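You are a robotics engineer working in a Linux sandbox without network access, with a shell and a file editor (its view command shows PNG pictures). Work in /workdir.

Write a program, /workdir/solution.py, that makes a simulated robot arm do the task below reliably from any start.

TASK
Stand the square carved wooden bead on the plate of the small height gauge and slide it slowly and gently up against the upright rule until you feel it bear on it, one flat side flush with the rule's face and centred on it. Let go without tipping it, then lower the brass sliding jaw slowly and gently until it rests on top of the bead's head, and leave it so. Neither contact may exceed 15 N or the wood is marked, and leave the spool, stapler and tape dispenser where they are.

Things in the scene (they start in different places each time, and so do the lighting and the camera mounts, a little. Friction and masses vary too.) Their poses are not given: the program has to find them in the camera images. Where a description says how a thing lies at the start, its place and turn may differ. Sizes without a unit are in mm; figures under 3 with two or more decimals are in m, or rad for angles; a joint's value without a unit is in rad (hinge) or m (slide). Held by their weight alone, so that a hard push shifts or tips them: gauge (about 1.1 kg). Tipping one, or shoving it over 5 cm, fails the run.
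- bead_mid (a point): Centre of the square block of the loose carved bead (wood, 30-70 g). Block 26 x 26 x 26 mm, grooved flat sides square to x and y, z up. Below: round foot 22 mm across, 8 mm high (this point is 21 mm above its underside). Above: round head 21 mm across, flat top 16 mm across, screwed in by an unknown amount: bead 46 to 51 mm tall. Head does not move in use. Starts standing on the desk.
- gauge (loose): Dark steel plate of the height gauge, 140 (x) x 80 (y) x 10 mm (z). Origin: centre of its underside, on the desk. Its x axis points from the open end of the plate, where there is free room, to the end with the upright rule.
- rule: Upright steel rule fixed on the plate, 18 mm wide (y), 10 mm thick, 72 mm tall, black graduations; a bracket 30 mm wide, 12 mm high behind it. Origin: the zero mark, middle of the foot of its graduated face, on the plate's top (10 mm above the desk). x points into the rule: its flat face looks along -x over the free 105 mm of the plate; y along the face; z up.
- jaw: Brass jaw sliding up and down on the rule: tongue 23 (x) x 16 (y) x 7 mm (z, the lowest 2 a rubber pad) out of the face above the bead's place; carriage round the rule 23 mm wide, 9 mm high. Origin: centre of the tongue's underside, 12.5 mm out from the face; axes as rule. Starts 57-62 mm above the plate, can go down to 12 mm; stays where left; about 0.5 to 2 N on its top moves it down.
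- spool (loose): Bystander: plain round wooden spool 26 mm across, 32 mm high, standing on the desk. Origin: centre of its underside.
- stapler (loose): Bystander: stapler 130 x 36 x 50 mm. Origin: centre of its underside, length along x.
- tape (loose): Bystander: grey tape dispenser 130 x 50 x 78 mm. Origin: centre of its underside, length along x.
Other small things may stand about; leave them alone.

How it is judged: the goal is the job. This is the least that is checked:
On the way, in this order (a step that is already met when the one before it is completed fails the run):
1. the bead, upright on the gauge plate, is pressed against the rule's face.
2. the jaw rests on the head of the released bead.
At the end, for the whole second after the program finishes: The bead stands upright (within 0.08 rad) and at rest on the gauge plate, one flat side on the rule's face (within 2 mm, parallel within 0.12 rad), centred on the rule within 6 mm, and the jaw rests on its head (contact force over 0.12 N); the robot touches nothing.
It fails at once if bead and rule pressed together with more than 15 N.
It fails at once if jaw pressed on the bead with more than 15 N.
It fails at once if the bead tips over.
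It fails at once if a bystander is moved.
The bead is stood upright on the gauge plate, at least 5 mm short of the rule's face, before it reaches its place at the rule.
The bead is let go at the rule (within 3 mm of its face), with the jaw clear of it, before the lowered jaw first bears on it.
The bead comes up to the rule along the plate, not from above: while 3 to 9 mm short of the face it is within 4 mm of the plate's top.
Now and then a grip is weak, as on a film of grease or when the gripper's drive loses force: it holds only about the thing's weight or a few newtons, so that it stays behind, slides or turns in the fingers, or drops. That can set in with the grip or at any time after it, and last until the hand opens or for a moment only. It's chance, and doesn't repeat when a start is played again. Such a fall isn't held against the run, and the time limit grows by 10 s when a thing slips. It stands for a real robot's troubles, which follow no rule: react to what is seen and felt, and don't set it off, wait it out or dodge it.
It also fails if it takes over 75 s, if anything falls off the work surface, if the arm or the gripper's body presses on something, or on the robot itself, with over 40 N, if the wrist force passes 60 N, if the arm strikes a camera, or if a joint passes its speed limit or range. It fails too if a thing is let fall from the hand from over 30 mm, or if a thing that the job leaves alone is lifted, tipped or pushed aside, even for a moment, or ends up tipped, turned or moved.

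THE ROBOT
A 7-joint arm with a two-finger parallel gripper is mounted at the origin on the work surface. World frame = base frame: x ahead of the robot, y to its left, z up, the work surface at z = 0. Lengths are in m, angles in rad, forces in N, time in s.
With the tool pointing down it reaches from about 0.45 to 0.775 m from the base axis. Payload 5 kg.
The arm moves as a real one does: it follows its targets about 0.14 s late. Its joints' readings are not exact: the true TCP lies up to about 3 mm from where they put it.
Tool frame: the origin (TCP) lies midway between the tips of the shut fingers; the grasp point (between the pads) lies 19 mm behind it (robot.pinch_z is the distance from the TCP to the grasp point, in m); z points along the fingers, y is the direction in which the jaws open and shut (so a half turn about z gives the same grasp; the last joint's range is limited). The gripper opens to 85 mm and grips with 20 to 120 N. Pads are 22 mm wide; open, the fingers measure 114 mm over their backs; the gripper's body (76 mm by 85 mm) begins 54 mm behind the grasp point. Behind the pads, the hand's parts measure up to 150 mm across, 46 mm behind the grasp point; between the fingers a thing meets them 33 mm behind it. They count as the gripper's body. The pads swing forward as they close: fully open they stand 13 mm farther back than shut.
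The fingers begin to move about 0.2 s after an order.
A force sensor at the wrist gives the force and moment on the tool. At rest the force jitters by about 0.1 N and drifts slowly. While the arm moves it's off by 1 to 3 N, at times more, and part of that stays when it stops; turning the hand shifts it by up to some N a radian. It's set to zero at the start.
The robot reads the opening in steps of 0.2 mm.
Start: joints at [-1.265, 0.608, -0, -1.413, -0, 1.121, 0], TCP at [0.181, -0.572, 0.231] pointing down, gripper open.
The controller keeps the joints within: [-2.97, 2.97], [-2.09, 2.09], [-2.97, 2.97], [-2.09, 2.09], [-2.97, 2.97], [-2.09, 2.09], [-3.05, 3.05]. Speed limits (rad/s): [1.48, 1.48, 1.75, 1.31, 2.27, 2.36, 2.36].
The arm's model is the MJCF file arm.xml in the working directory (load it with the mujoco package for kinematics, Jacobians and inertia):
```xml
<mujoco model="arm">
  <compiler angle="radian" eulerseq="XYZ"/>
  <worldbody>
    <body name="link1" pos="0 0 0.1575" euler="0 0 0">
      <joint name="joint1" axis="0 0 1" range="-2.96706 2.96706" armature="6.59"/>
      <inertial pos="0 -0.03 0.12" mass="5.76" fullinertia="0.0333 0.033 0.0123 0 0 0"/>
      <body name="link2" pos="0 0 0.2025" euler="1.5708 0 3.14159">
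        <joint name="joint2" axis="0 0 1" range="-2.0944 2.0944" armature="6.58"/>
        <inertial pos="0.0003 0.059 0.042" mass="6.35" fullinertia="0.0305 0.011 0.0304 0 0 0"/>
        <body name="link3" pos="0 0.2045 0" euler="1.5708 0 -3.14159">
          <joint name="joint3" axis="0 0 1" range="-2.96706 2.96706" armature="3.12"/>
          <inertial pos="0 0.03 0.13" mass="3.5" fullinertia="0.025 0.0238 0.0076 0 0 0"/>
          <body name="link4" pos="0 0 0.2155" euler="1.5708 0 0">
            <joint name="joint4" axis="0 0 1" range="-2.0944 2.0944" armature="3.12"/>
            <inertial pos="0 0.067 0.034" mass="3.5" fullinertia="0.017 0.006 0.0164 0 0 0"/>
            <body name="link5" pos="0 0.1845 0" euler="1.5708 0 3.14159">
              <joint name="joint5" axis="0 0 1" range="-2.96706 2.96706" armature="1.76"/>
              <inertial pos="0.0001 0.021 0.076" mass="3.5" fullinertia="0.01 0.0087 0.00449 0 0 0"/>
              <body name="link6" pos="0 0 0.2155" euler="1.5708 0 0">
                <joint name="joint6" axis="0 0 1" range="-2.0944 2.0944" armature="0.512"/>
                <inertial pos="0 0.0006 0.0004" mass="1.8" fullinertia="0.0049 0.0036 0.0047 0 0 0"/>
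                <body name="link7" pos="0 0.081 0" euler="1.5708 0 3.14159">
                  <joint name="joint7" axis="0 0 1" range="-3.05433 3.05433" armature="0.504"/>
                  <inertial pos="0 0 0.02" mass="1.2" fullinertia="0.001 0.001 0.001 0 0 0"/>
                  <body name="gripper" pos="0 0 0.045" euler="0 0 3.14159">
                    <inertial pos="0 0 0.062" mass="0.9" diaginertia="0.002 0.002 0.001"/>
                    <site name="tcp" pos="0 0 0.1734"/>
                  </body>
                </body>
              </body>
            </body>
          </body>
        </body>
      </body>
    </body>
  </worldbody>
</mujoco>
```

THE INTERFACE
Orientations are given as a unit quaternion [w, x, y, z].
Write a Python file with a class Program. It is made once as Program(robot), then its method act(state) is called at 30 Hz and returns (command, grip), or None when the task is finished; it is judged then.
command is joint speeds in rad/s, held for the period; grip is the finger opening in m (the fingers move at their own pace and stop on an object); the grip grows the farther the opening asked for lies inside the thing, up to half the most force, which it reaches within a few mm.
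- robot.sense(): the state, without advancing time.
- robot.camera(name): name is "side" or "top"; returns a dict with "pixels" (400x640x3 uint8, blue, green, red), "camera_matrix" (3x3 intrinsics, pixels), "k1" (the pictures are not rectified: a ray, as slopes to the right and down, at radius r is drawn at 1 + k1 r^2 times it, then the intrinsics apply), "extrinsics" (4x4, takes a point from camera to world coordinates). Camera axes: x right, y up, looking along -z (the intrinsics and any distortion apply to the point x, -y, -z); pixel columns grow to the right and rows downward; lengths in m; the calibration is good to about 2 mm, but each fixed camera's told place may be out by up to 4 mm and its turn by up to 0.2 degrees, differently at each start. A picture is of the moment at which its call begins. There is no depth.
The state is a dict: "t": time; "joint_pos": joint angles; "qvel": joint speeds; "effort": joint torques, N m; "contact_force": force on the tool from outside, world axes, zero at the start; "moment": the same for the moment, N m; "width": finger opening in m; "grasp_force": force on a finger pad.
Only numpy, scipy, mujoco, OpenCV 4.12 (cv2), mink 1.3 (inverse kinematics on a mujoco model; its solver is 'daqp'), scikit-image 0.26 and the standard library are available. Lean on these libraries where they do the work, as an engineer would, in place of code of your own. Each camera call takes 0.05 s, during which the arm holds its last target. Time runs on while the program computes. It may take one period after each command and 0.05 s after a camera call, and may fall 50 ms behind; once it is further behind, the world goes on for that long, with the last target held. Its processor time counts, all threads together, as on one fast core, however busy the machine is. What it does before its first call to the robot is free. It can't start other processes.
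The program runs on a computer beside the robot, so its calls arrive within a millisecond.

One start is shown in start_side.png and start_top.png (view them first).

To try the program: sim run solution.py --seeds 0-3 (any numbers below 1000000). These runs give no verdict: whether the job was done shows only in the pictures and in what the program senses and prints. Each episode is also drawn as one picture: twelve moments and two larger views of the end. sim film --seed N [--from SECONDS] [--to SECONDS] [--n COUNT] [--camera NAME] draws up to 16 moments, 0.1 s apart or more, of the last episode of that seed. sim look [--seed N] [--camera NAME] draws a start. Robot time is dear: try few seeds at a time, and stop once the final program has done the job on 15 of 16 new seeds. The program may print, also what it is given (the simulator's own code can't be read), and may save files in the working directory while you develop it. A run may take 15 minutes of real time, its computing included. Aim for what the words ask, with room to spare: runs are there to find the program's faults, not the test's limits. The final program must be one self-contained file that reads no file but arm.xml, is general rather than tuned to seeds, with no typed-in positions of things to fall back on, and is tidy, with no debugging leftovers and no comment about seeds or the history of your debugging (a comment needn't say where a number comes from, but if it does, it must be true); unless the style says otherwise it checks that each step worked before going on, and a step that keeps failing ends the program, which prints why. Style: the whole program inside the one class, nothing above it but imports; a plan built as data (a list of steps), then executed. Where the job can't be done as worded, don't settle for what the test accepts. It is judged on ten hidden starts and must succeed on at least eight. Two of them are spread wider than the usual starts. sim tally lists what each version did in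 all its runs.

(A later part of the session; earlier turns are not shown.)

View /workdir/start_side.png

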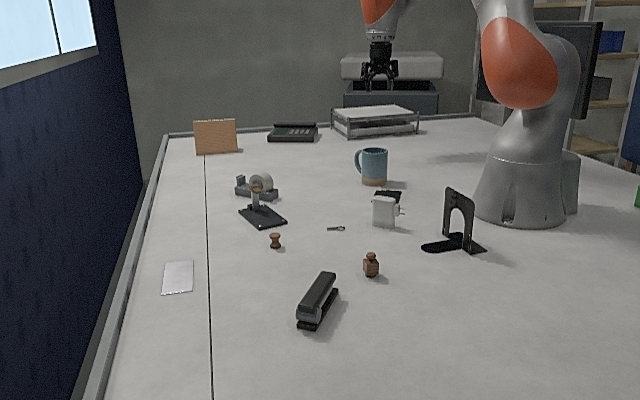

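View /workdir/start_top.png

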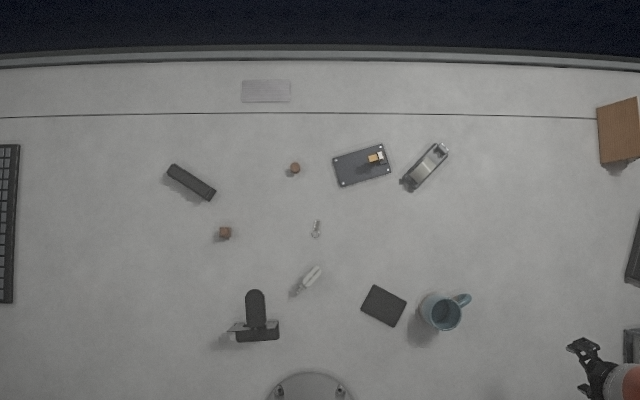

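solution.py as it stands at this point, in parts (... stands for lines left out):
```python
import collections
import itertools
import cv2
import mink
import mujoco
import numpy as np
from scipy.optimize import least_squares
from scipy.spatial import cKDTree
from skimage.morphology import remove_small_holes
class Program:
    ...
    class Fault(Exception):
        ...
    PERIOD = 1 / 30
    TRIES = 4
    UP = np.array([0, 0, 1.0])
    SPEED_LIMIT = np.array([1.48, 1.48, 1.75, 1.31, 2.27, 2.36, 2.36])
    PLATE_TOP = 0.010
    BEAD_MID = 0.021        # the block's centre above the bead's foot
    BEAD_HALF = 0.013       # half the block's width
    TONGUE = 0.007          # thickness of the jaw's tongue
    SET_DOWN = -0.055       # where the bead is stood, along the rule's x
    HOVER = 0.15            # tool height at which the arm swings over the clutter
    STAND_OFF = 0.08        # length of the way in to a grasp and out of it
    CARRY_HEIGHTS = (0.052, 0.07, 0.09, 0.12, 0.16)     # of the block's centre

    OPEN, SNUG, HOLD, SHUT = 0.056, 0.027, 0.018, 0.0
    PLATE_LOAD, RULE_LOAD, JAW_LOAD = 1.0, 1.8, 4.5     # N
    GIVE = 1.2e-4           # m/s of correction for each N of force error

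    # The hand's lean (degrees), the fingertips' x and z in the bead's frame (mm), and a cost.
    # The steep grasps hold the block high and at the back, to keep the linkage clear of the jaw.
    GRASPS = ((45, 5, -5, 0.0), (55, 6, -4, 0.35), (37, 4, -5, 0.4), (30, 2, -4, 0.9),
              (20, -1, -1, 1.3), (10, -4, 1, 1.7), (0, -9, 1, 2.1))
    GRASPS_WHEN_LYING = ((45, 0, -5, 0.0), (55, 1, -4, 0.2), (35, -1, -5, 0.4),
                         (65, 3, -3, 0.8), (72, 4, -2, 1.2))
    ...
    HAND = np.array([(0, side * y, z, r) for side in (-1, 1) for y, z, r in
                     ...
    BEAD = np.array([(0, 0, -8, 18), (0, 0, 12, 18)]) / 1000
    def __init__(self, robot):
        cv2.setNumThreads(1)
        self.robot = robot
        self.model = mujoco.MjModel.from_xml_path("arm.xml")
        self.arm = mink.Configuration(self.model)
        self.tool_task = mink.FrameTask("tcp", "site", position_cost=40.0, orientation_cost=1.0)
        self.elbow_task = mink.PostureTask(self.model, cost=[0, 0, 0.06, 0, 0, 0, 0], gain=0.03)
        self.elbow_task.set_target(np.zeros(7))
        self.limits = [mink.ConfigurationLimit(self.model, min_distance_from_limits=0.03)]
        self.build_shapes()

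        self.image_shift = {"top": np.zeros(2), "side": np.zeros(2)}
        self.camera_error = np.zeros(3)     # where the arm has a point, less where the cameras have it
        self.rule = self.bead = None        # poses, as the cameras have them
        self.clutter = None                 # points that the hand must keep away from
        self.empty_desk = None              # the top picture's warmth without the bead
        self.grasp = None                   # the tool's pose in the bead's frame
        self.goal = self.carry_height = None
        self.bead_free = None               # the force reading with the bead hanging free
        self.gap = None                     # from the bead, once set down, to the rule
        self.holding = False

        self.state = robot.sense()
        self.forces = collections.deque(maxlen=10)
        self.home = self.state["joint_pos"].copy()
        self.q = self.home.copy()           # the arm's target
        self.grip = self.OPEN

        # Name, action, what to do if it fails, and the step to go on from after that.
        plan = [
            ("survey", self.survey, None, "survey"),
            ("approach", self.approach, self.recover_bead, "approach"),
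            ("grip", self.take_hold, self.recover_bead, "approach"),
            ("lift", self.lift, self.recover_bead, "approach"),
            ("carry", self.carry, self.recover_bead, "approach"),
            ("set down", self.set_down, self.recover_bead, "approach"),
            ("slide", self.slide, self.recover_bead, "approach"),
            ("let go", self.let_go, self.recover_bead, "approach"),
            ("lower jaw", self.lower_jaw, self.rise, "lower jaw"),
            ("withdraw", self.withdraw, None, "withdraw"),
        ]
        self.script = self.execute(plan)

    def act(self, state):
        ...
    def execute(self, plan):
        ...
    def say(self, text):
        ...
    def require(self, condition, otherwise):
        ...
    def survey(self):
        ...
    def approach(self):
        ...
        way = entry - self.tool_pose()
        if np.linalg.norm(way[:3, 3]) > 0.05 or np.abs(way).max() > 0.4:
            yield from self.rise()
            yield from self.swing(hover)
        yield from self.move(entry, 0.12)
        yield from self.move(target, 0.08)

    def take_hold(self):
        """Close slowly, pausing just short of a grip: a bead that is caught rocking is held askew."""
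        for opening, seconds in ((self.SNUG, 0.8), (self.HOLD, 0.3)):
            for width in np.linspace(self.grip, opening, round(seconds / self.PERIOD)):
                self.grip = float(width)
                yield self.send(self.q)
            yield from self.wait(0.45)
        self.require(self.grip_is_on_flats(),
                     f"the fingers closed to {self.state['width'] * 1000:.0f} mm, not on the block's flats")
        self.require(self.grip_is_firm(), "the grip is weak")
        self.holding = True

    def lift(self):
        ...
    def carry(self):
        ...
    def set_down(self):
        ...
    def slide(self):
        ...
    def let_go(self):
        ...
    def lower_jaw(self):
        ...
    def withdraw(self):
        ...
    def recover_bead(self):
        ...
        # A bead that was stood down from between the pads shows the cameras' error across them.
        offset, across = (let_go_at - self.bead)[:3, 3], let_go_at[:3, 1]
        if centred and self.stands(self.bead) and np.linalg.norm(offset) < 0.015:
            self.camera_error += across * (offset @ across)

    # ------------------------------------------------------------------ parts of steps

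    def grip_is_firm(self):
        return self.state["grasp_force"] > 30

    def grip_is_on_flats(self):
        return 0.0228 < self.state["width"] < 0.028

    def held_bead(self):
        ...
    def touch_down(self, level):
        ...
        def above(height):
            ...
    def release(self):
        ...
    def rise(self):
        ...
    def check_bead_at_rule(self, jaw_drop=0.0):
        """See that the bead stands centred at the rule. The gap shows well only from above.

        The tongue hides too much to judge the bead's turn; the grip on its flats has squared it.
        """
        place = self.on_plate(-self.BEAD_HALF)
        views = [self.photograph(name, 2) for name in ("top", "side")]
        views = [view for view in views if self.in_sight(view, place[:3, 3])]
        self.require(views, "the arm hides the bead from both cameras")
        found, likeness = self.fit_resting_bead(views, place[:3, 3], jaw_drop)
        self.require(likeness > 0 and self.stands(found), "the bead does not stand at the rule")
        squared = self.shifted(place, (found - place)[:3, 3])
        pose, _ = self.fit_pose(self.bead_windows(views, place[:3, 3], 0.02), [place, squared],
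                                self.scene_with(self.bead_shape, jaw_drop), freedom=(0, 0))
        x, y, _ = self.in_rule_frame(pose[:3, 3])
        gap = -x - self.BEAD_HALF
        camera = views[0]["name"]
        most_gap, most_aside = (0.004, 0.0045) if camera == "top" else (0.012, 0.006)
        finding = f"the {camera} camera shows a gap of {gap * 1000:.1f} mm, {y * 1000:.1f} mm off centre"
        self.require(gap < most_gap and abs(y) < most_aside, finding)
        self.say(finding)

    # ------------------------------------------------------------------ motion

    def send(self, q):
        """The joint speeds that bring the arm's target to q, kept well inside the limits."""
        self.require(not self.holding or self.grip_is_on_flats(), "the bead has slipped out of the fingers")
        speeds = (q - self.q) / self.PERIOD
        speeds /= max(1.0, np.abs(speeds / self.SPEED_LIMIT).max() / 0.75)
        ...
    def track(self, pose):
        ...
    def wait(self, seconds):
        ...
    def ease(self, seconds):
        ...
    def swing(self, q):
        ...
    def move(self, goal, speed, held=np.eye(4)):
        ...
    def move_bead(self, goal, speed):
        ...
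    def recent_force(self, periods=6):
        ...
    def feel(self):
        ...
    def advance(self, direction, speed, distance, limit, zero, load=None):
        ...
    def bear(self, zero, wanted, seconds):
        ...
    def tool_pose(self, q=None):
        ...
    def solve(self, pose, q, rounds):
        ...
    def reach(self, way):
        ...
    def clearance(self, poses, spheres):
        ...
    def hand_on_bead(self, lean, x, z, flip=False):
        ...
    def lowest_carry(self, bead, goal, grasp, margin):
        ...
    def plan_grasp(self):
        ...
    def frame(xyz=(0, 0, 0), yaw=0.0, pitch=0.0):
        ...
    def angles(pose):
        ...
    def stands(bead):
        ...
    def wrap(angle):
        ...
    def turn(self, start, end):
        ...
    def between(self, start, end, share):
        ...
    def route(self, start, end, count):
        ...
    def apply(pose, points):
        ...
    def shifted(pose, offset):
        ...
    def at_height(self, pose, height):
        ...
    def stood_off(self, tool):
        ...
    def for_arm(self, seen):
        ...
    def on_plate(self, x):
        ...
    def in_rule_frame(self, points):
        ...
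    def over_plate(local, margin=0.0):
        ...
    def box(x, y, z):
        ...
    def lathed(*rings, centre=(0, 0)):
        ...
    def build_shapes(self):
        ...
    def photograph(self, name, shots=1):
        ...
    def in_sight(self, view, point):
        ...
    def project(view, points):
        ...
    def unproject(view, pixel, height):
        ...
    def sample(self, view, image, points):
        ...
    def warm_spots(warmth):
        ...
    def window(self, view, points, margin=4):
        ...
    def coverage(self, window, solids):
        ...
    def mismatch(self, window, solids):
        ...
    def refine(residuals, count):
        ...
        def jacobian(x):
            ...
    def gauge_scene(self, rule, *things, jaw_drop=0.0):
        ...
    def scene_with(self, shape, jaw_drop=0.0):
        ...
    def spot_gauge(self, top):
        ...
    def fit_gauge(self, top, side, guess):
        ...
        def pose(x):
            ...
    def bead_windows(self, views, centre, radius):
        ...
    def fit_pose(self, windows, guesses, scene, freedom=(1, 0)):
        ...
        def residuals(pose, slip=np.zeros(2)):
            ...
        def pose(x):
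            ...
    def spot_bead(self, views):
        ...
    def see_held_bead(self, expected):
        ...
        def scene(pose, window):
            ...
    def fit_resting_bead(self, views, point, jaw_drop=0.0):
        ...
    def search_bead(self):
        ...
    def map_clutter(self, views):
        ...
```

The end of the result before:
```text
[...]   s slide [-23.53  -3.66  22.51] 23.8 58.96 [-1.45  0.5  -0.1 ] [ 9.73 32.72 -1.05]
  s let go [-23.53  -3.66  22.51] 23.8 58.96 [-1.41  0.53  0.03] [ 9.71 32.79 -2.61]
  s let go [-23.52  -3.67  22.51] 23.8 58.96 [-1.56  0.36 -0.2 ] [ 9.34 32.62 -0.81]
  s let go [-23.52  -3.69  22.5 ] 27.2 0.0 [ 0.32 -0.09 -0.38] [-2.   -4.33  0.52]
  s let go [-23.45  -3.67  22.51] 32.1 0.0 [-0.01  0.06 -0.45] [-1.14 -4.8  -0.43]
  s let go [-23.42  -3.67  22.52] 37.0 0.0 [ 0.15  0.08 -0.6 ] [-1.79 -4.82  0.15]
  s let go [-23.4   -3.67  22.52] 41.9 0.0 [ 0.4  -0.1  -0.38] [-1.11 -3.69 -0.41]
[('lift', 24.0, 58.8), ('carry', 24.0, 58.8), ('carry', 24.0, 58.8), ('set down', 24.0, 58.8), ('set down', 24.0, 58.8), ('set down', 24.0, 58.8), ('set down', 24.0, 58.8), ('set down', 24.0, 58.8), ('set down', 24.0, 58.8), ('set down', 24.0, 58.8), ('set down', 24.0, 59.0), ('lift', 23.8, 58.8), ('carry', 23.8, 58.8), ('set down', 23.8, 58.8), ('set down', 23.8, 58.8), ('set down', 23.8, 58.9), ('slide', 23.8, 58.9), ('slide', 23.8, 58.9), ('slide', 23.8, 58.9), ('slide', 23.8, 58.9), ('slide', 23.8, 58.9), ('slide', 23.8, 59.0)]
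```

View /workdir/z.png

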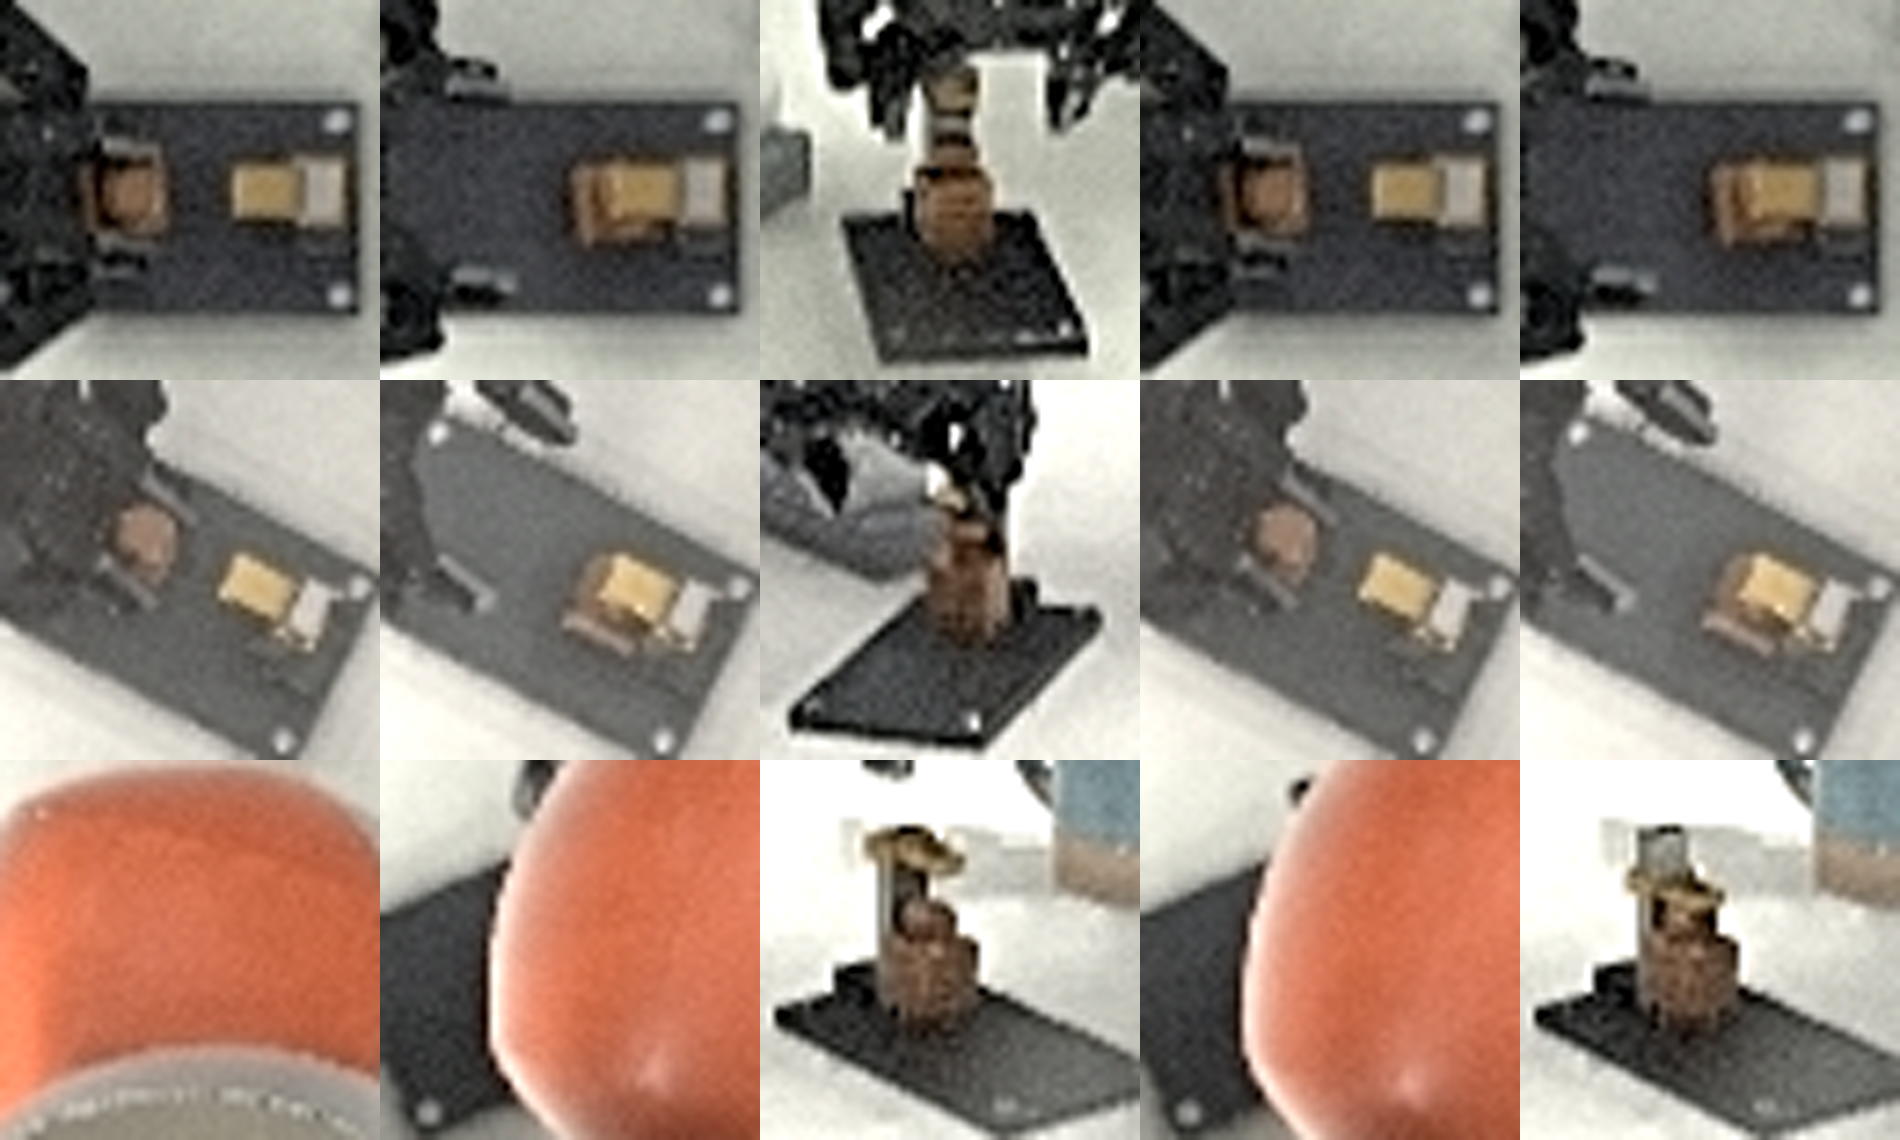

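```bash
cd /workdir; python3 - <<'E'
s=open('solution.py').read()
def R(a,b):
    global s
    assert a in s,a
    s=s.replace(a,b)
a=s.index("    def take_hold("); b=s.index("        self.require(self.grip_is_on_flats(),")
s=s[:a]+'''    def square_up(self):
        """Close to just over the block's width, so that the bead settles square between the pads.

        A turned block jams between two pads, but one pad pushing it sideways turns it flat.
        """
        yield from self.close_to(self.SNUG, 0.8)
        for push in (0.005, -0.007):
            if self.state["grasp_force"] < 1:
                return
            yield from self.close_to(self.SNUG + 2 * abs(push), 0.1)
            yield from self.move(self.tool_pose() @ self.frame((0, push, 0)), 0.03)
            yield from self.close_to(self.SNUG, 0.5)
        self.require(self.state["grasp_force"] < 1, "the block jams askew between the pads")

    def take_hold(self):
        yield from self.close_to(self.HOLD, 0.3)
'''+s[b:]
R('''            ("grip", self''','''            ("square up", self.square_up, self.recover_bead, "approach"),
            ("grip", self''')
R('''    def grip_is_firm(self):''','''    def close_to(self, opening, seconds):
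        """Move the fingers slowly: a bead that is struck rocks, and may be gripped tilted."""
        for width in np.linspace(self.grip, opening, round(seconds / self.PERIOD)):
            self.grip = float(width)
            yield self.send(self.q)
        yield from self.wait(0.4)

    def grip_is_firm(self):''')
s=s.replace("close_to","set_fingers")
R("0.056, 0.027, 0.018","0.056, 0.0266, 0.018")
R("return 0.0228 <","return 0.022 <")
a=s.index('''        x, y, _ = self.in_rule_frame(pose[:3, 3])
        gap ='''); b=s.index("    # ------------------------------------------------------------------ motion")
s=s[:a]+'''        x, y, _ = self.in_rule_frame(pose[:3, 3])
        gap = -x - self.BEAD_HALF
        if views[0]["name"] == "top":
            self.require(gap < 0.004, f"the bead stands {gap * 1000:.1f} mm short of the rule")
        else:
            self.require(gap < 0.015, "the bead stands well short of the rule")
            eye = self.in_rule_frame(views[0]["pose"][:3, 3])
            y += gap * (eye[1] - y) / (eye[0] - x)
        finding = f"the {views[0]['name']} camera shows the bead at the rule, {abs(y) * 1000:.1f} mm off centre"
        self.require(abs(y) < 0.0045, finding)
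        self.say(finding)

'''+s[b:]
R('''See that the bead stands centred at the rule. The gap shows well only from above.

        The tongue hides too much to judge the bead's turn; the grip on its flats has squared it.
''','''See that the bead stands centred at the rule.

        The side camera is a poor judge of distance, so its line of sight is followed to the rule.
        The tongue hides too much to judge the bead's turn; that is made sure of in square_up.
''')
open('solution.py','w').write(s)
open('wrap.py','a').write('''    def set_fingers(s,o,t):
        yield from Base.set_fingers(s,o,t); print('   f %.1f %.1f %.1f'%(o*1e3,s.state['width']*1e3,s.state['grasp_force']))
''')
E
cat solution.py wrap.py probe.py > dev.py; sim run dev.py --seeds 106,105,101,104,12,15 | grep -v -e drawn -e peak -e square
```

```text
seed 106: ran (43.49 s, 1.26 s of it while the program computed)
  printed:
     plan t0.1 lean 45 h 0.070 [-372.6   98.1   11. ] [0.35 0.  ] rule [ 0.511 -0.258] -1.61
       f 26.6 27.0 17.0
       f 36.6 36.6 0.0
       f 26.6 26.5 0.0
       f 18.0 24.8 58.7
     held [-55.    0.   21.1] [-0.  0.] seen [-52.3   0.5  21. ] [-0.  0.] [(438, 0.0), (427, 0.15)] w 0.024824
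     28.9 s  the bead bears on the rule with 1.4 N
     slid 40.9 of 39.3
     rest let go ['top', 'side'] [-14.9   0.   21. ] [1.63 0.  ] 955 [821, 968, 937, 2221]
     30.8 s  the top camera shows the bead at the rule, 0.4 mm off centre
    probe [(-33.95, 0.04), (-33.9, 0.05), (-33.85, 0.05), (-33.8, 0.05), (-33.75, 0.05), (-33.71, 0.05), (-33.65, 0.13), (-33.62, 0.37), (-33.59, 0.56), (-33.57, 0.77), (-33.57, 0.77)]
     42.2 s  done
    log 510_258
seed 105: ran (48.03 s, 1.86 s of it while the program computed)
  printed:
     plan t0.1 lean 45 h 0.052 [-185.3  -51.5   11. ] [-0.28  0.  ] rule [ 0.533 -0.067] -1.56
       f 26.6 26.8 11.5
       f 36.6 36.6 0.0
       f 26.6 26.8 4.3
       f 40.6 40.7 0.0
       f 26.6 26.5 0.0
       f 18.0 24.4 59.9
     held [-55.   0.  21.] [-0.  0.] seen [-51.9   6.6  21. ] [-0.  0.] [(721, 0.0), (697, -0.11)] w 0.024396
     27.7 s  the bead bears on the rule with 1.3 N
     slid 38.3 of 38.9
     rest let go ['top', 'side'] [-14.5   0.3  21. ] [1.62 0.  ] 594 [1543, 1804, 1730, 2671]
     29.6 s  the top camera shows the bead at the rule, 0.6 mm off centre
    probe [(-25.9, 0.0), (-25.85, 0.06), (-25.81, 0.06), (-25.76, 0.06), (-25.71, 0.06), (-25.66, 0.06), (-25.61, 0.06), (-25.56, 0.06), (-25.51, 0.06), (-25.46, 0.1), (-25.42, 0.11), (-25.37, 0.18), (-25.33, 0.44), (-25.31, 0.64), (-25.29, 0.85), (-25.29, 0.85)]
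     46.7 s  done
    log 532_67
seed 101: ran (44.8 s, 1.2 s of it while the program computed)
  printed:
     plan t0.1 lean 45 h 0.052 [-537.2   -0.7   11. ] [-0.26  0.  ] rule [ 0.538 -0.175] -1.47
       f 26.6 26.5 0.0
       f 18.0 24.8 58.8
     held [-55.    0.   20.6] [-0.  0.] seen [-54.1   1.4  21. ] [-0.  0.] [(797, 0.0), (780, 0.25)] w 0.024824
     28.4 s  the bead bears on the rule with 1.4 N
     slid 43.4 of 41.1
     rest let go ['top', 'side'] [-12.7   0.5  21. ] [1.5 0. ] 949 [1794, 1915, 1904, 3429]
     30.3 s  the top camera shows the bead at the rule, 0.6 mm off centre
    probe [(-31.15, 0.03), (-31.1, 0.04), (-31.05, 0.04), (-31.01, 0.04), (-30.96, 0.04), (-30.91, 0.25), (-30.88, 0.44), (-30.86, 0.65), (-30.84, 0.87), (-30.84, 0.87)]
     43.5 s  done
    log 537_174
seed 104: ran (47.19 s, 1.66 s of it while the program computed)
  printed:
     plan t0.1 lean 45 h 0.160 [-259. -298.   11.] [0.4 0. ] rule [ 0.655 -0.083] -1.98
       f 26.6 26.5 0.0
       f 18.0 24.8 58.7
     held [-55.    0.   21.2] [-0.  0.] seen [-53.7  -3.   21. ] [-0.  0.] [(537, 0.0), (559, 0.35)] w 0.024824
     30.8 s  the bead bears on the rule with 1.4 N
     slid 42.7 of 40.7
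     rest let go ['top', 'side'] [-14.1  -0.3  21. ] [-3.05  0.  ] 989 [1187, 1397, 1404, 2720]
     32.7 s  the top camera shows the bead at the rule, 0.3 mm off centre
    probe [(-31.7, 0.03), (-31.65, 0.04), (-31.6, 0.06), (-31.55, 0.07), (-31.5, 0.07), (-31.46, 0.07), (-31.4, 0.07), (-31.36, 0.08), (-31.31, 0.27), (-31.28, 0.5), (-31.26, 0.71), (-31.26, 0.71)]
     45.9 s  done
    log 654_83
seed 12: ran (46.16 s, 1.36 s of it while the program computed)
  printed:
     plan t0.1 lean 37 h 0.052 [-189.6  -68.2   11. ] [-2.45  0.  ] rule [ 0.584 -0.078] -1.92
       f 26.6 26.8 4.2
       f 36.6 36.6 0.0
       f 26.6 26.5 0.1
       f 18.0 24.8 58.6
     held [-55.   0.  21.] [0. 0.] seen [-53.6   1.5  21. ] [0. 0.] [(605, 0.0), (595, 0.39)] w 0.024824
     28.4 s  the bead bears on the rule with 1.4 N
     slid 43.2 of 40.6
     rest let go ['top', 'side'] [-14.6  -2.1  21. ] [-3.02  0.  ] 605 [1608, 1661, 1625, 2766]
     30.3 s  the top camera shows the bead at the rule, 2.5 mm off centre
    probe [(-29.25, 0.09), (-29.21, 0.08), (-29.16, 0.17), (-29.13, 0.45), (-29.11, 0.64), (-29.11, 0.64)]
     44.9 s  done
    log 583_77
seed 15: ran (41.37 s, 1.23 s of it while the program computed)
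  printed:
     plan t0.1 lean 45 h 0.052 [-167.2  -32.5   11. ] [-0.24  0.  ] rule [ 0.494 -0.089] -2.07
       f 26.6 26.5 0.0
       f 18.0 24.8 58.7
     held [-55.   0.  21.] [-0.  0.] seen [-53.8   0.2  21. ] [-0.  0.] [(800, 0.0), (773, 0.36)] w 0.024824
     24.2 s  the bead bears on the rule with 1.4 N
     slid 42.2 of 40.8
     rest let go ['top', 'side'] [-13.6   0.2  21. ] [2.08 0.  ] 283 [1845, 1932, 1993, 2660]
     26.1 s  the top camera shows the bead at the rule, 0.5 mm off centre
    probe [(-30.1, 0.02), (-30.05, 0.06), (-30.01, 0.06), (-29.96, 0.06), (-29.91, 0.09), (-29.86, 0.1), (-29.81, 0.11), (-29.77, 0.11), (-29.72, 0.37), (-29.7, 0.61), (-29.68, 0.82), (-29.68, 0.82)]
     40.1 s  done
    log 494_89
6 run
```

```bash
cd /workdir; awk 'length>120' solution.py; python3 - <<'E'
import re
s=open('solution.py').read()
for n in re.findall(r'def (\w+)',s)+re.findall(r'\b([A-Z][A-Z_]{2,})\b',s):
    if len(re.findall(r'\b'+n+r'\b',s))<2: print('once',n)
E
wc -l solution.py; sim run solution.py --seeds 200-207 | grep -v drawn
```

```text
once __init__
once act
once FILLED
once CC_STAT_AREA
once MORPH_GRADIENT
once MORPH_CLOSE
once MORPH_OPEN
884 solution.py
seed 200: ran (45.41 s, 1.38 s of it while the program computed)
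  peaks (forces smoothed over 0.04 s; joint_speed as a share of its limit): {'wrist_N': 4.75, 'joint_speed': 0.69}
  printed:
     25.8 s  the bead bears on the rule with 1.4 N
     27.7 s  the top camera shows the bead at the rule, 0.1 mm off centre
     42.2 s  the jaw bears on the bead with 4.5 N, 47.9 mm above the plate
     43.7 s  the side camera shows the bead at the rule, 0.2 mm off centre
     43.7 s  done
seed 201: ran (48.17 s, 1.4 s of it while the program computed)
  peaks (forces smoothed over 0.04 s; joint_speed as a share of its limit): {'wrist_N': 4.79, 'joint_speed': 0.68}
  printed:
     27.6 s  the bead bears on the rule with 1.2 N
     29.5 s  the top camera shows the bead at the rule, 1.0 mm off centre
     44.9 s  the jaw bears on the bead with 4.6 N, 46.7 mm above the plate
     46.5 s  the side camera shows the bead at the rule, 0.2 mm off centre
     46.5 s  done
seed 202: ran (43.12 s, 1.25 s of it while the program computed)
  peaks (forces smoothed over 0.04 s; joint_speed as a share of its limit): {'wrist_N': 4.69, 'joint_speed': 0.69}
  printed:
     25.7 s  the bead bears on the rule with 1.3 N
     27.6 s  the top camera shows the bead at the rule, 0.4 mm off centre
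     39.9 s  the jaw bears on the bead with 4.3 N, 50.2 mm above the plate
     41.5 s  the side camera shows the bead at the rule, 0.3 mm off centre
     41.5 s  done
seed 203: ran (47.8 s, 1.67 s of it while the program computed)
  peaks (forces smoothed over 0.04 s; joint_speed as a share of its limit): {'wrist_N': 5.15, 'joint_speed': 0.69}
  printed:
     28.1 s  the bead bears on the rule with 1.4 N
     30.0 s  the top camera shows the bead at the rule, 0.6 mm off centre
     44.5 s  the jaw bears on the bead with 4.0 N, 47.8 mm above the plate
     46.1 s  the side camera shows the bead at the rule, 1.4 mm off centre
     46.1 s  done
seed 204: ran (44.21 s, 2.71 s of it while the program computed)
  peaks (forces smoothed over 0.04 s; joint_speed as a share of its limit): {'wrist_N': 4.82, 'joint_speed': 0.69}
  printed:
     24.6 s  the bead bears on the rule with 1.4 N
     26.5 s  the top camera shows the bead at the rule, 0.0 mm off centre
     40.8 s  the jaw bears on the bead with 4.5 N, 49.4 mm above the plate
     42.4 s  the side camera shows the bead at the rule, 0.4 mm off centre
     42.4 s  done
seed 205: ran (60.08 s, 3.08 s of it while the program computed)
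  peaks (forces smoothed over 0.04 s; joint_speed as a share of its limit): {'wrist_N': 11.85, 'joint_speed': 0.69}
  printed:
     17.8 s  set down: the bead has slid in the fingers
     24.4 s  grip: the grip is weak
     41.2 s  the bead bears on the rule with 1.4 N
     43.1 s  the top camera shows the bead at the rule, 0.7 mm off centre
     56.8 s  the jaw bears on the bead with 4.3 N, 48.6 mm above the plate
     58.3 s  the side camera shows the bead at the rule, 1.1 mm off centre
     58.3 s  done
seed 206: ran (49.68 s, 2.38 s of it while the program computed)
  peaks (forces smoothed over 0.04 s; joint_speed as a share of its limit): {'wrist_N': 4.61, 'joint_speed': 0.69}
  printed:
      8.3 s  grip: the grip is weak
     31.8 s  the bead bears on the rule with 1.4 N
     33.6 s  the top camera shows the bead at the rule, 1.9 mm off centre
     46.4 s  the jaw bears on the bead with 4.3 N, 49.7 mm above the plate
     48.0 s  the side camera shows the bead at the rule, 0.9 mm off centre
     48.0 s  done
seed 207: ran (49.94 s, 1.81 s of it while the program computed)
  peaks (forces smoothed over 0.04 s; joint_speed as a share of its limit): {'wrist_N': 5.46, 'joint_speed': 0.69}
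  printed:
     28.6 s  the bead bears on the rule with 1.4 N
     30.5 s  the top camera shows the bead at the rule, 0.5 mm off centre
     46.7 s  the jaw bears on the bead with 4.5 N, 46.7 mm above the plate
     48.3 s  the side camera shows the bead at the rule, 1.5 mm off centre
     48.3 s  done
8 run
```

```bash
cd /workdir; sim run solution.py --seeds 208-215 | grep -v drawn; sim tally | tail -5
python3 - <<'E'
import cv2,glob,numpy as np
T=[]
for k in range(200,216):
    im=cv2.imread(sorted(glob.glob('pics/film_*_%d.png'%k))[-1])
    a=im[:225,:300]; b=im[675:,600:]
    T.append(np.hstack([cv2.resize(a[70:200,60:270],(420,260),interpolation=cv2.INTER_CUBIC),b[140:400,120:540]]))
for j in (0,1): cv2.imwrite('z%d.png'%j,np.vstack([np.hstack(T[i:i+2]) for i in range(8*j,8*j+8,2)]))
E
```

View /workdir/z0.png

View /workdir/z1.png

```text
seed 208: ran (44.98 s, 1.35 s of it while the program computed)
  peaks (forces smoothed over 0.04 s; joint_speed as a share of its limit): {'wrist_N': 4.62, 'joint_speed': 0.69}
  printed:
     29.0 s  the bead bears on the rule with 1.4 N
     30.9 s  the top camera shows the bead at the rule, 0.9 mm off centre
     41.9 s  the jaw bears on the bead with 4.1 N, 51.6 mm above the plate
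     43.4 s  the side camera shows the bead at the rule, 0.9 mm off centre
     43.4 s  done
seed 209: ran (47.72 s, 1.52 s of it while the program computed)
  peaks (forces smoothed over 0.04 s; joint_speed as a share of its limit): {'wrist_N': 4.61, 'joint_speed': 0.69}
  printed:
     28.9 s  the bead bears on the rule with 1.4 N
     30.8 s  the top camera shows the bead at the rule, 1.7 mm off centre
     44.5 s  the jaw bears on the bead with 4.3 N, 49.3 mm above the plate
     46.0 s  the side camera shows the bead at the rule, 0.9 mm off centre
     46.0 s  done
seed 210: ran (47.33 s, 1.72 s of it while the program computed)
  peaks (forces smoothed over 0.04 s; joint_speed as a share of its limit): {'wrist_N': 5.33, 'joint_speed': 0.69}
  printed:
     28.2 s  the bead bears on the rule with 1.5 N
     30.1 s  the top camera shows the bead at the rule, 1.3 mm off centre
     44.0 s  the jaw bears on the bead with 4.6 N, 48.9 mm above the plate
     45.5 s  the side camera shows the bead at the rule, 2.0 mm off centre
     45.5 s  done
seed 211: ran (48.21 s, 1.71 s of it while the program computed)
  peaks (forces smoothed over 0.04 s; joint_speed as a share of its limit): {'wrist_N': 5.94, 'joint_speed': 0.69}
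  printed:
     28.0 s  the bead bears on the rule with 1.5 N
     29.9 s  the top camera shows the bead at the rule, 0.4 mm off centre
     45.0 s  the jaw bears on the bead with 4.5 N, 47.6 mm above the plate
     46.5 s  the side camera shows the bead at the rule, 0.4 mm off centre
     46.5 s  done
seed 212: ran (46.08 s, 1.91 s of it while the program computed)
  peaks (forces smoothed over 0.04 s; joint_speed as a share of its limit): {'wrist_N': 4.37, 'joint_speed': 0.69}
  printed:
     26.6 s  the bead bears on the rule with 1.4 N
     28.6 s  the top camera shows the bead at the rule, 0.2 mm off centre
     42.8 s  the jaw bears on the bead with 4.2 N, 48.3 mm above the plate
     44.4 s  the side camera shows the bead at the rule, 0.4 mm off centre
     44.4 s  done
seed 213: ran (41.89 s, 1.72 s of it while the program computed)
  peaks (forces smoothed over 0.04 s; joint_speed as a share of its limit): {'wrist_N': 5.48, 'joint_speed': 0.69}
  printed:
     24.6 s  the bead bears on the rule with 1.4 N
     26.5 s  the top camera shows the bead at the rule, 0.6 mm off centre
     38.5 s  the jaw bears on the bead with 4.5 N, 51.0 mm above the plate
     40.1 s  the side camera shows the bead at the rule, 0.3 mm off centre
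     40.1 s  done
seed 214: ran (45.9 s, 1.6 s of it while the program computed)
  peaks (forces smoothed over 0.04 s; joint_speed as a share of its limit): {'wrist_N': 5.2, 'joint_speed': 0.68}
  printed:
     28.7 s  the bead bears on the rule with 1.4 N
     30.6 s  the top camera shows the bead at the rule, 1.4 mm off centre
     42.6 s  the jaw bears on the bead with 4.3 N, 50.9 mm above the plate
     44.2 s  the side camera shows the bead at the rule, 1.9 mm off centre
     44.2 s  done
seed 215: ran (46.73 s, 2.1 s of it while the program computed)
  peaks (forces smoothed over 0.04 s; joint_speed as a share of its limit): {'wrist_N': 4.94, 'joint_speed': 0.68}
  printed:
     25.8 s  the bead bears on the rule with 1.3 N
     27.7 s  the top camera shows the bead at the rule, 0.6 mm off centre
     43.5 s  the jaw bears on the bead with 4.5 N, 46.7 mm above the plate
     45.0 s  the side camera shows the bead at the rule, 1.1 mm off centre
     45.0 s  done
8 run
version 11, dev.py: 3 runs, on seeds 102,105-106; peak wrist force 5 N, highest fall 0 mm, largest shift of a thing to be left alone 0 mm
version 12, dev.py: 4 runs, on seeds 100,105-107; peak wrist force 6 N, highest fall 0 mm, largest shift of a thing to be left alone 0 mm
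version 13, dev.py: 1 runs, on seeds 103; peak wrist force 16 N, highest fall 0 mm, largest shift of a thing to be left alone 0 mm
version 14, dev.py: 6 runs, on seeds 12,15,101,104-106; peak wrist force 4 N, highest fall 0 mm, largest shift of a thing to be left alone 0 mm
version 15, solution.py as it stands: 16 runs, on seeds 200-215; peak wrist force 12 N, highest fall 0 mm, largest shift of a thing to be left alone 0 mm
```

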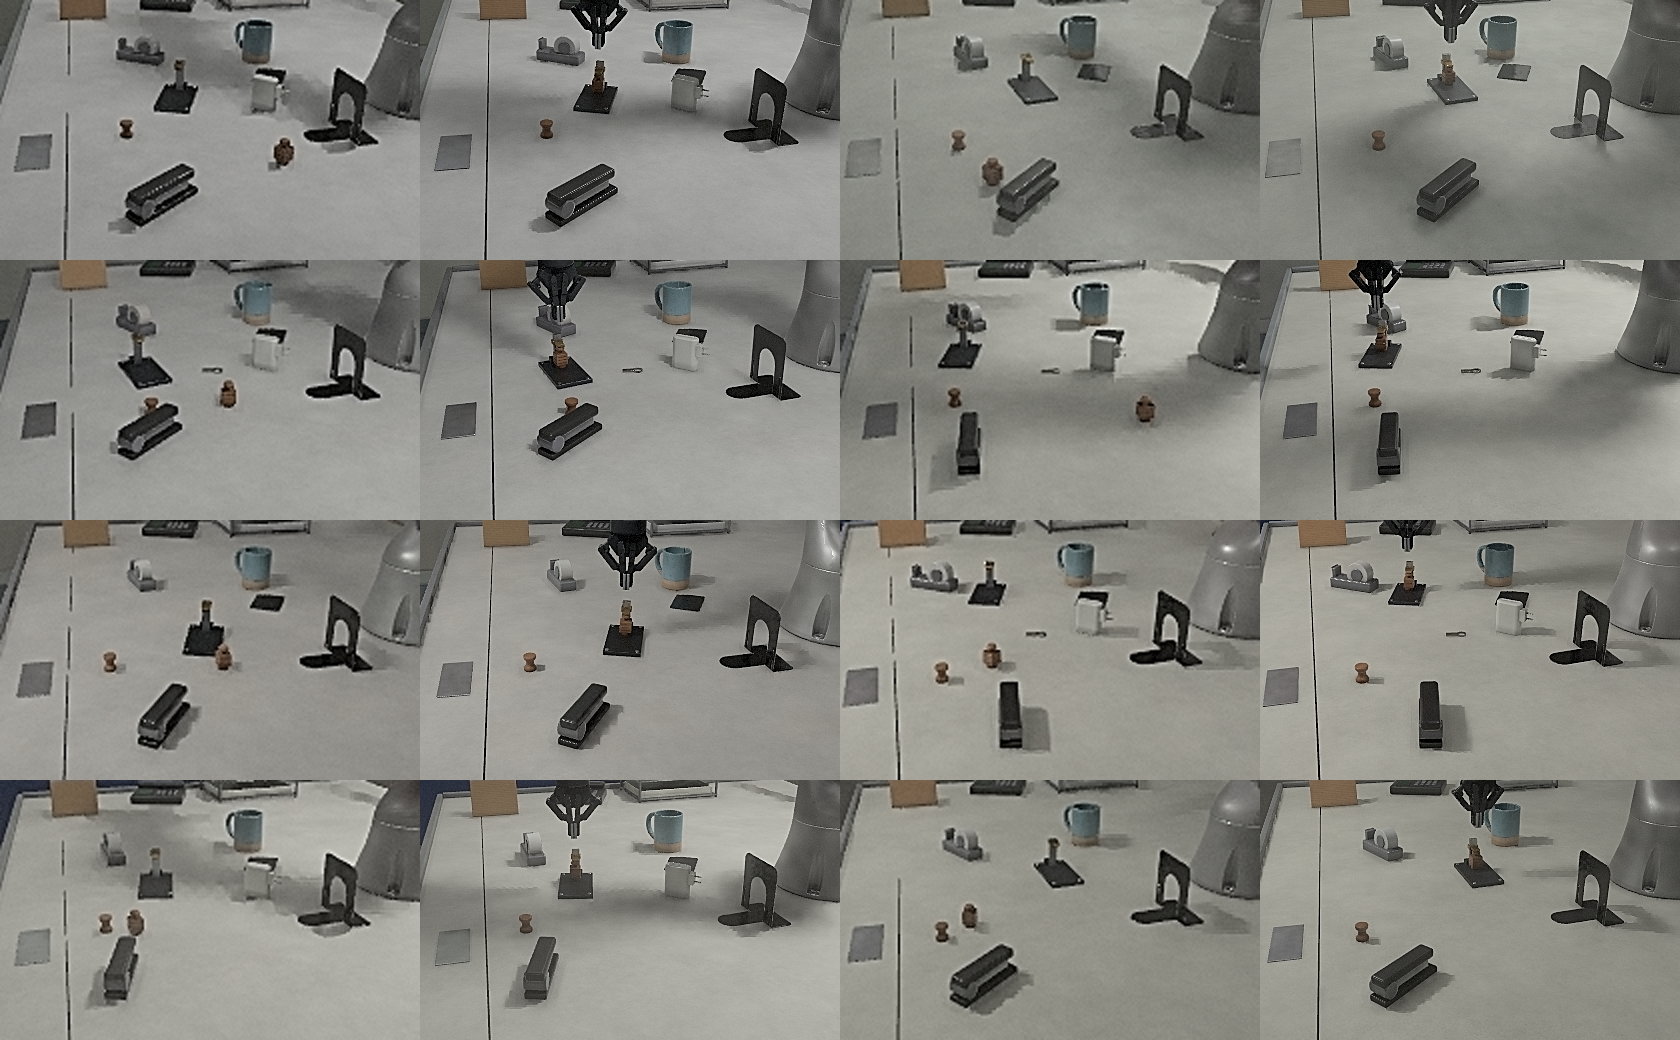

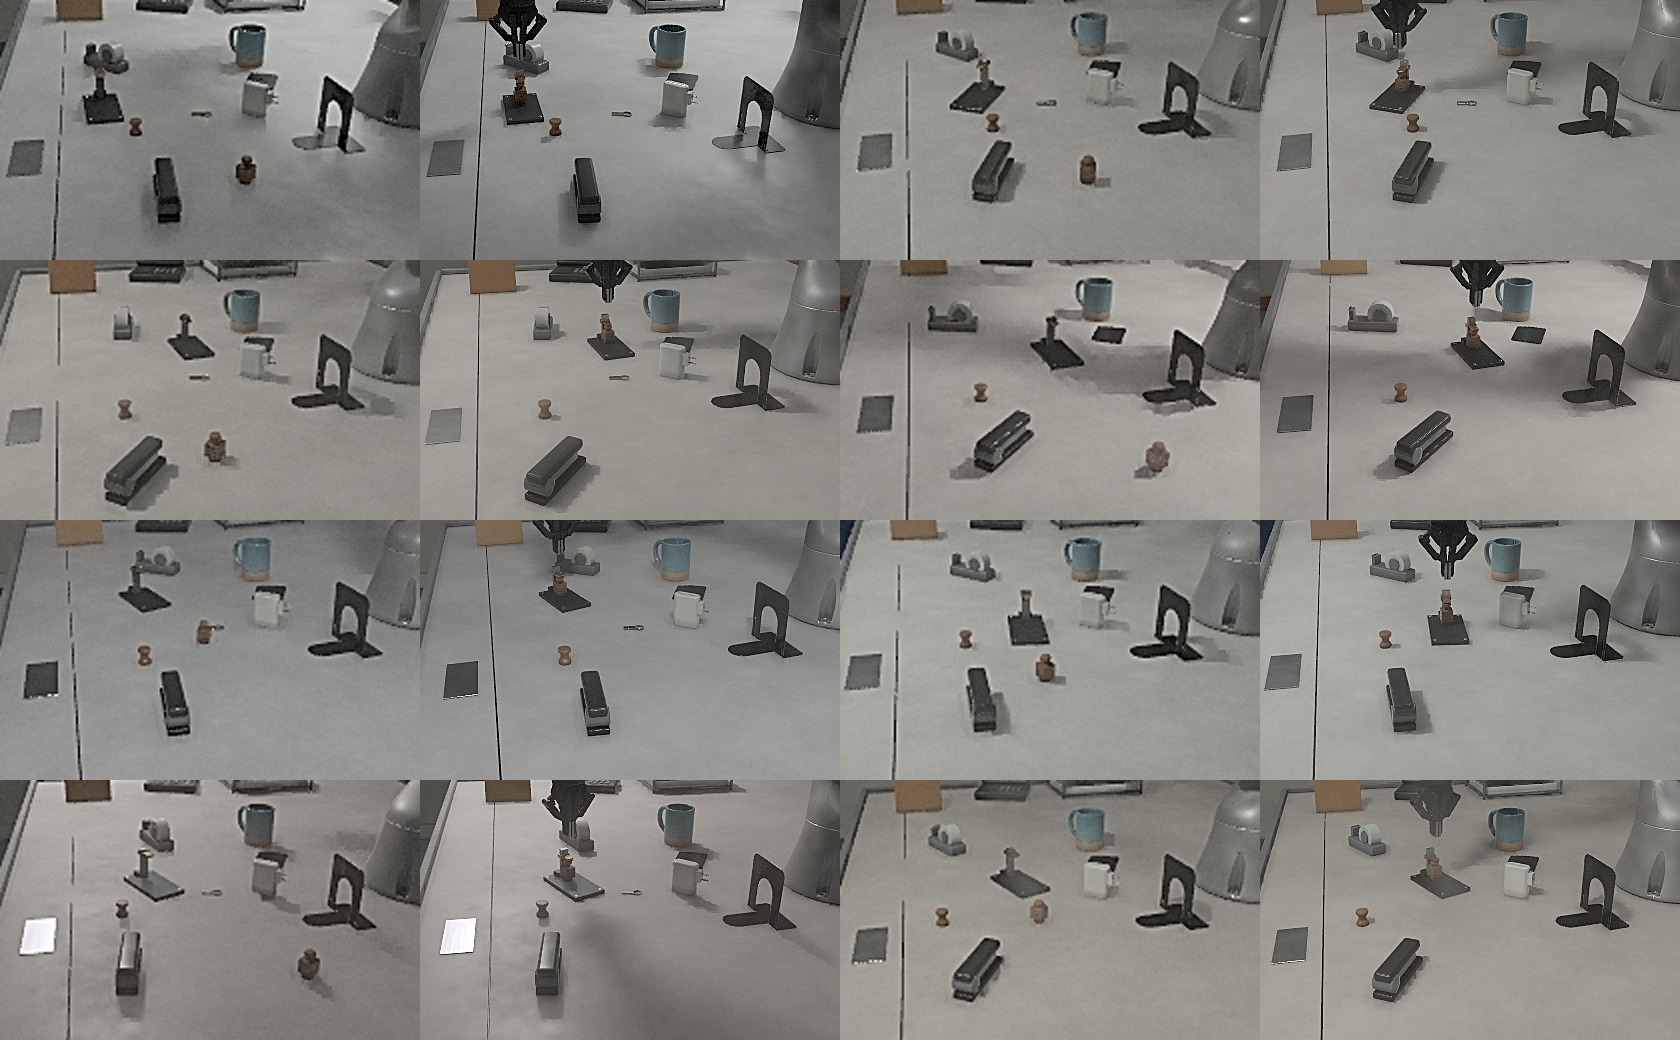

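```bash
cd /workdir; mkdir -p scratch; mv cap.py dev.py exp.py inj.py m.py p_*.py pl.py probe.py sn.py t[0-9]*.py u.py wrap.py z*.py z*.png m_*.png o_* data logs scratch/; rm -rf __pycache__; ls; sim tally
```

```text
arm.xml
pics
scratch
solution.py
start_side.png
start_top.png
versions 1-3: 18 runs
version 4, dev.py: 4 runs, on seeds 2-5; peak wrist force 11 N, highest fall 0 mm, largest shift of a thing to be left alone 0 mm
version 5, dev.py: 4 runs, on seeds 6-9; peak wrist force 6 N, highest fall 26 mm, largest shift of a thing to be left alone 0 mm
version 6, dev.py: 1 runs, on seeds 8; peak wrist force 60 N, highest fall 14 mm, largest shift of a thing to be left alone 369 mm
version 7, dev.py: 3 runs, on seeds 10-12; peak wrist force 6 N, highest fall 6 mm, largest shift of a thing to be left alone 0 mm
version 8, dev.py: 1 runs, on seeds 8; peak wrist force 5 N, highest fall 19 mm, largest shift of a thing to be left alone 0 mm
version 9, dev.py: 4 runs, on seeds 12-15; peak wrist force 6 N, highest fall 0 mm, largest shift of a thing to be left alone 0 mm
version 10, solution.py: 8 runs, on seeds 100-107; peak wrist force 16 N, highest fall 0 mm, largest shift of a thing to be left alone 0 mm
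version 11, dev.py: 3 runs, on seeds 102,105-106; peak wrist force 5 N, highest fall 0 mm, largest shift of a thing to be left alone 0 mm
version 12, dev.py: 4 runs, on seeds 100,105-107; peak wrist force 6 N, highest fall 0 mm, largest shift of a thing to be left alone 0 mm
version 13, dev.py: 1 runs, on seeds 103; peak wrist force 16 N, highest fall 0 mm, largest shift of a thing to be left alone 0 mm
version 14, dev.py: 6 runs, on seeds 12,15,101,104-106; peak wrist force 4 N, highest fall 0 mm, largest shift of a thing to be left alone 0 mm
version 15, solution.py as it stands: 16 runs, on seeds 200-215; peak wrist force 12 N, highest fall 0 mm, largest shift of a thing to be left alone 0 mm
```

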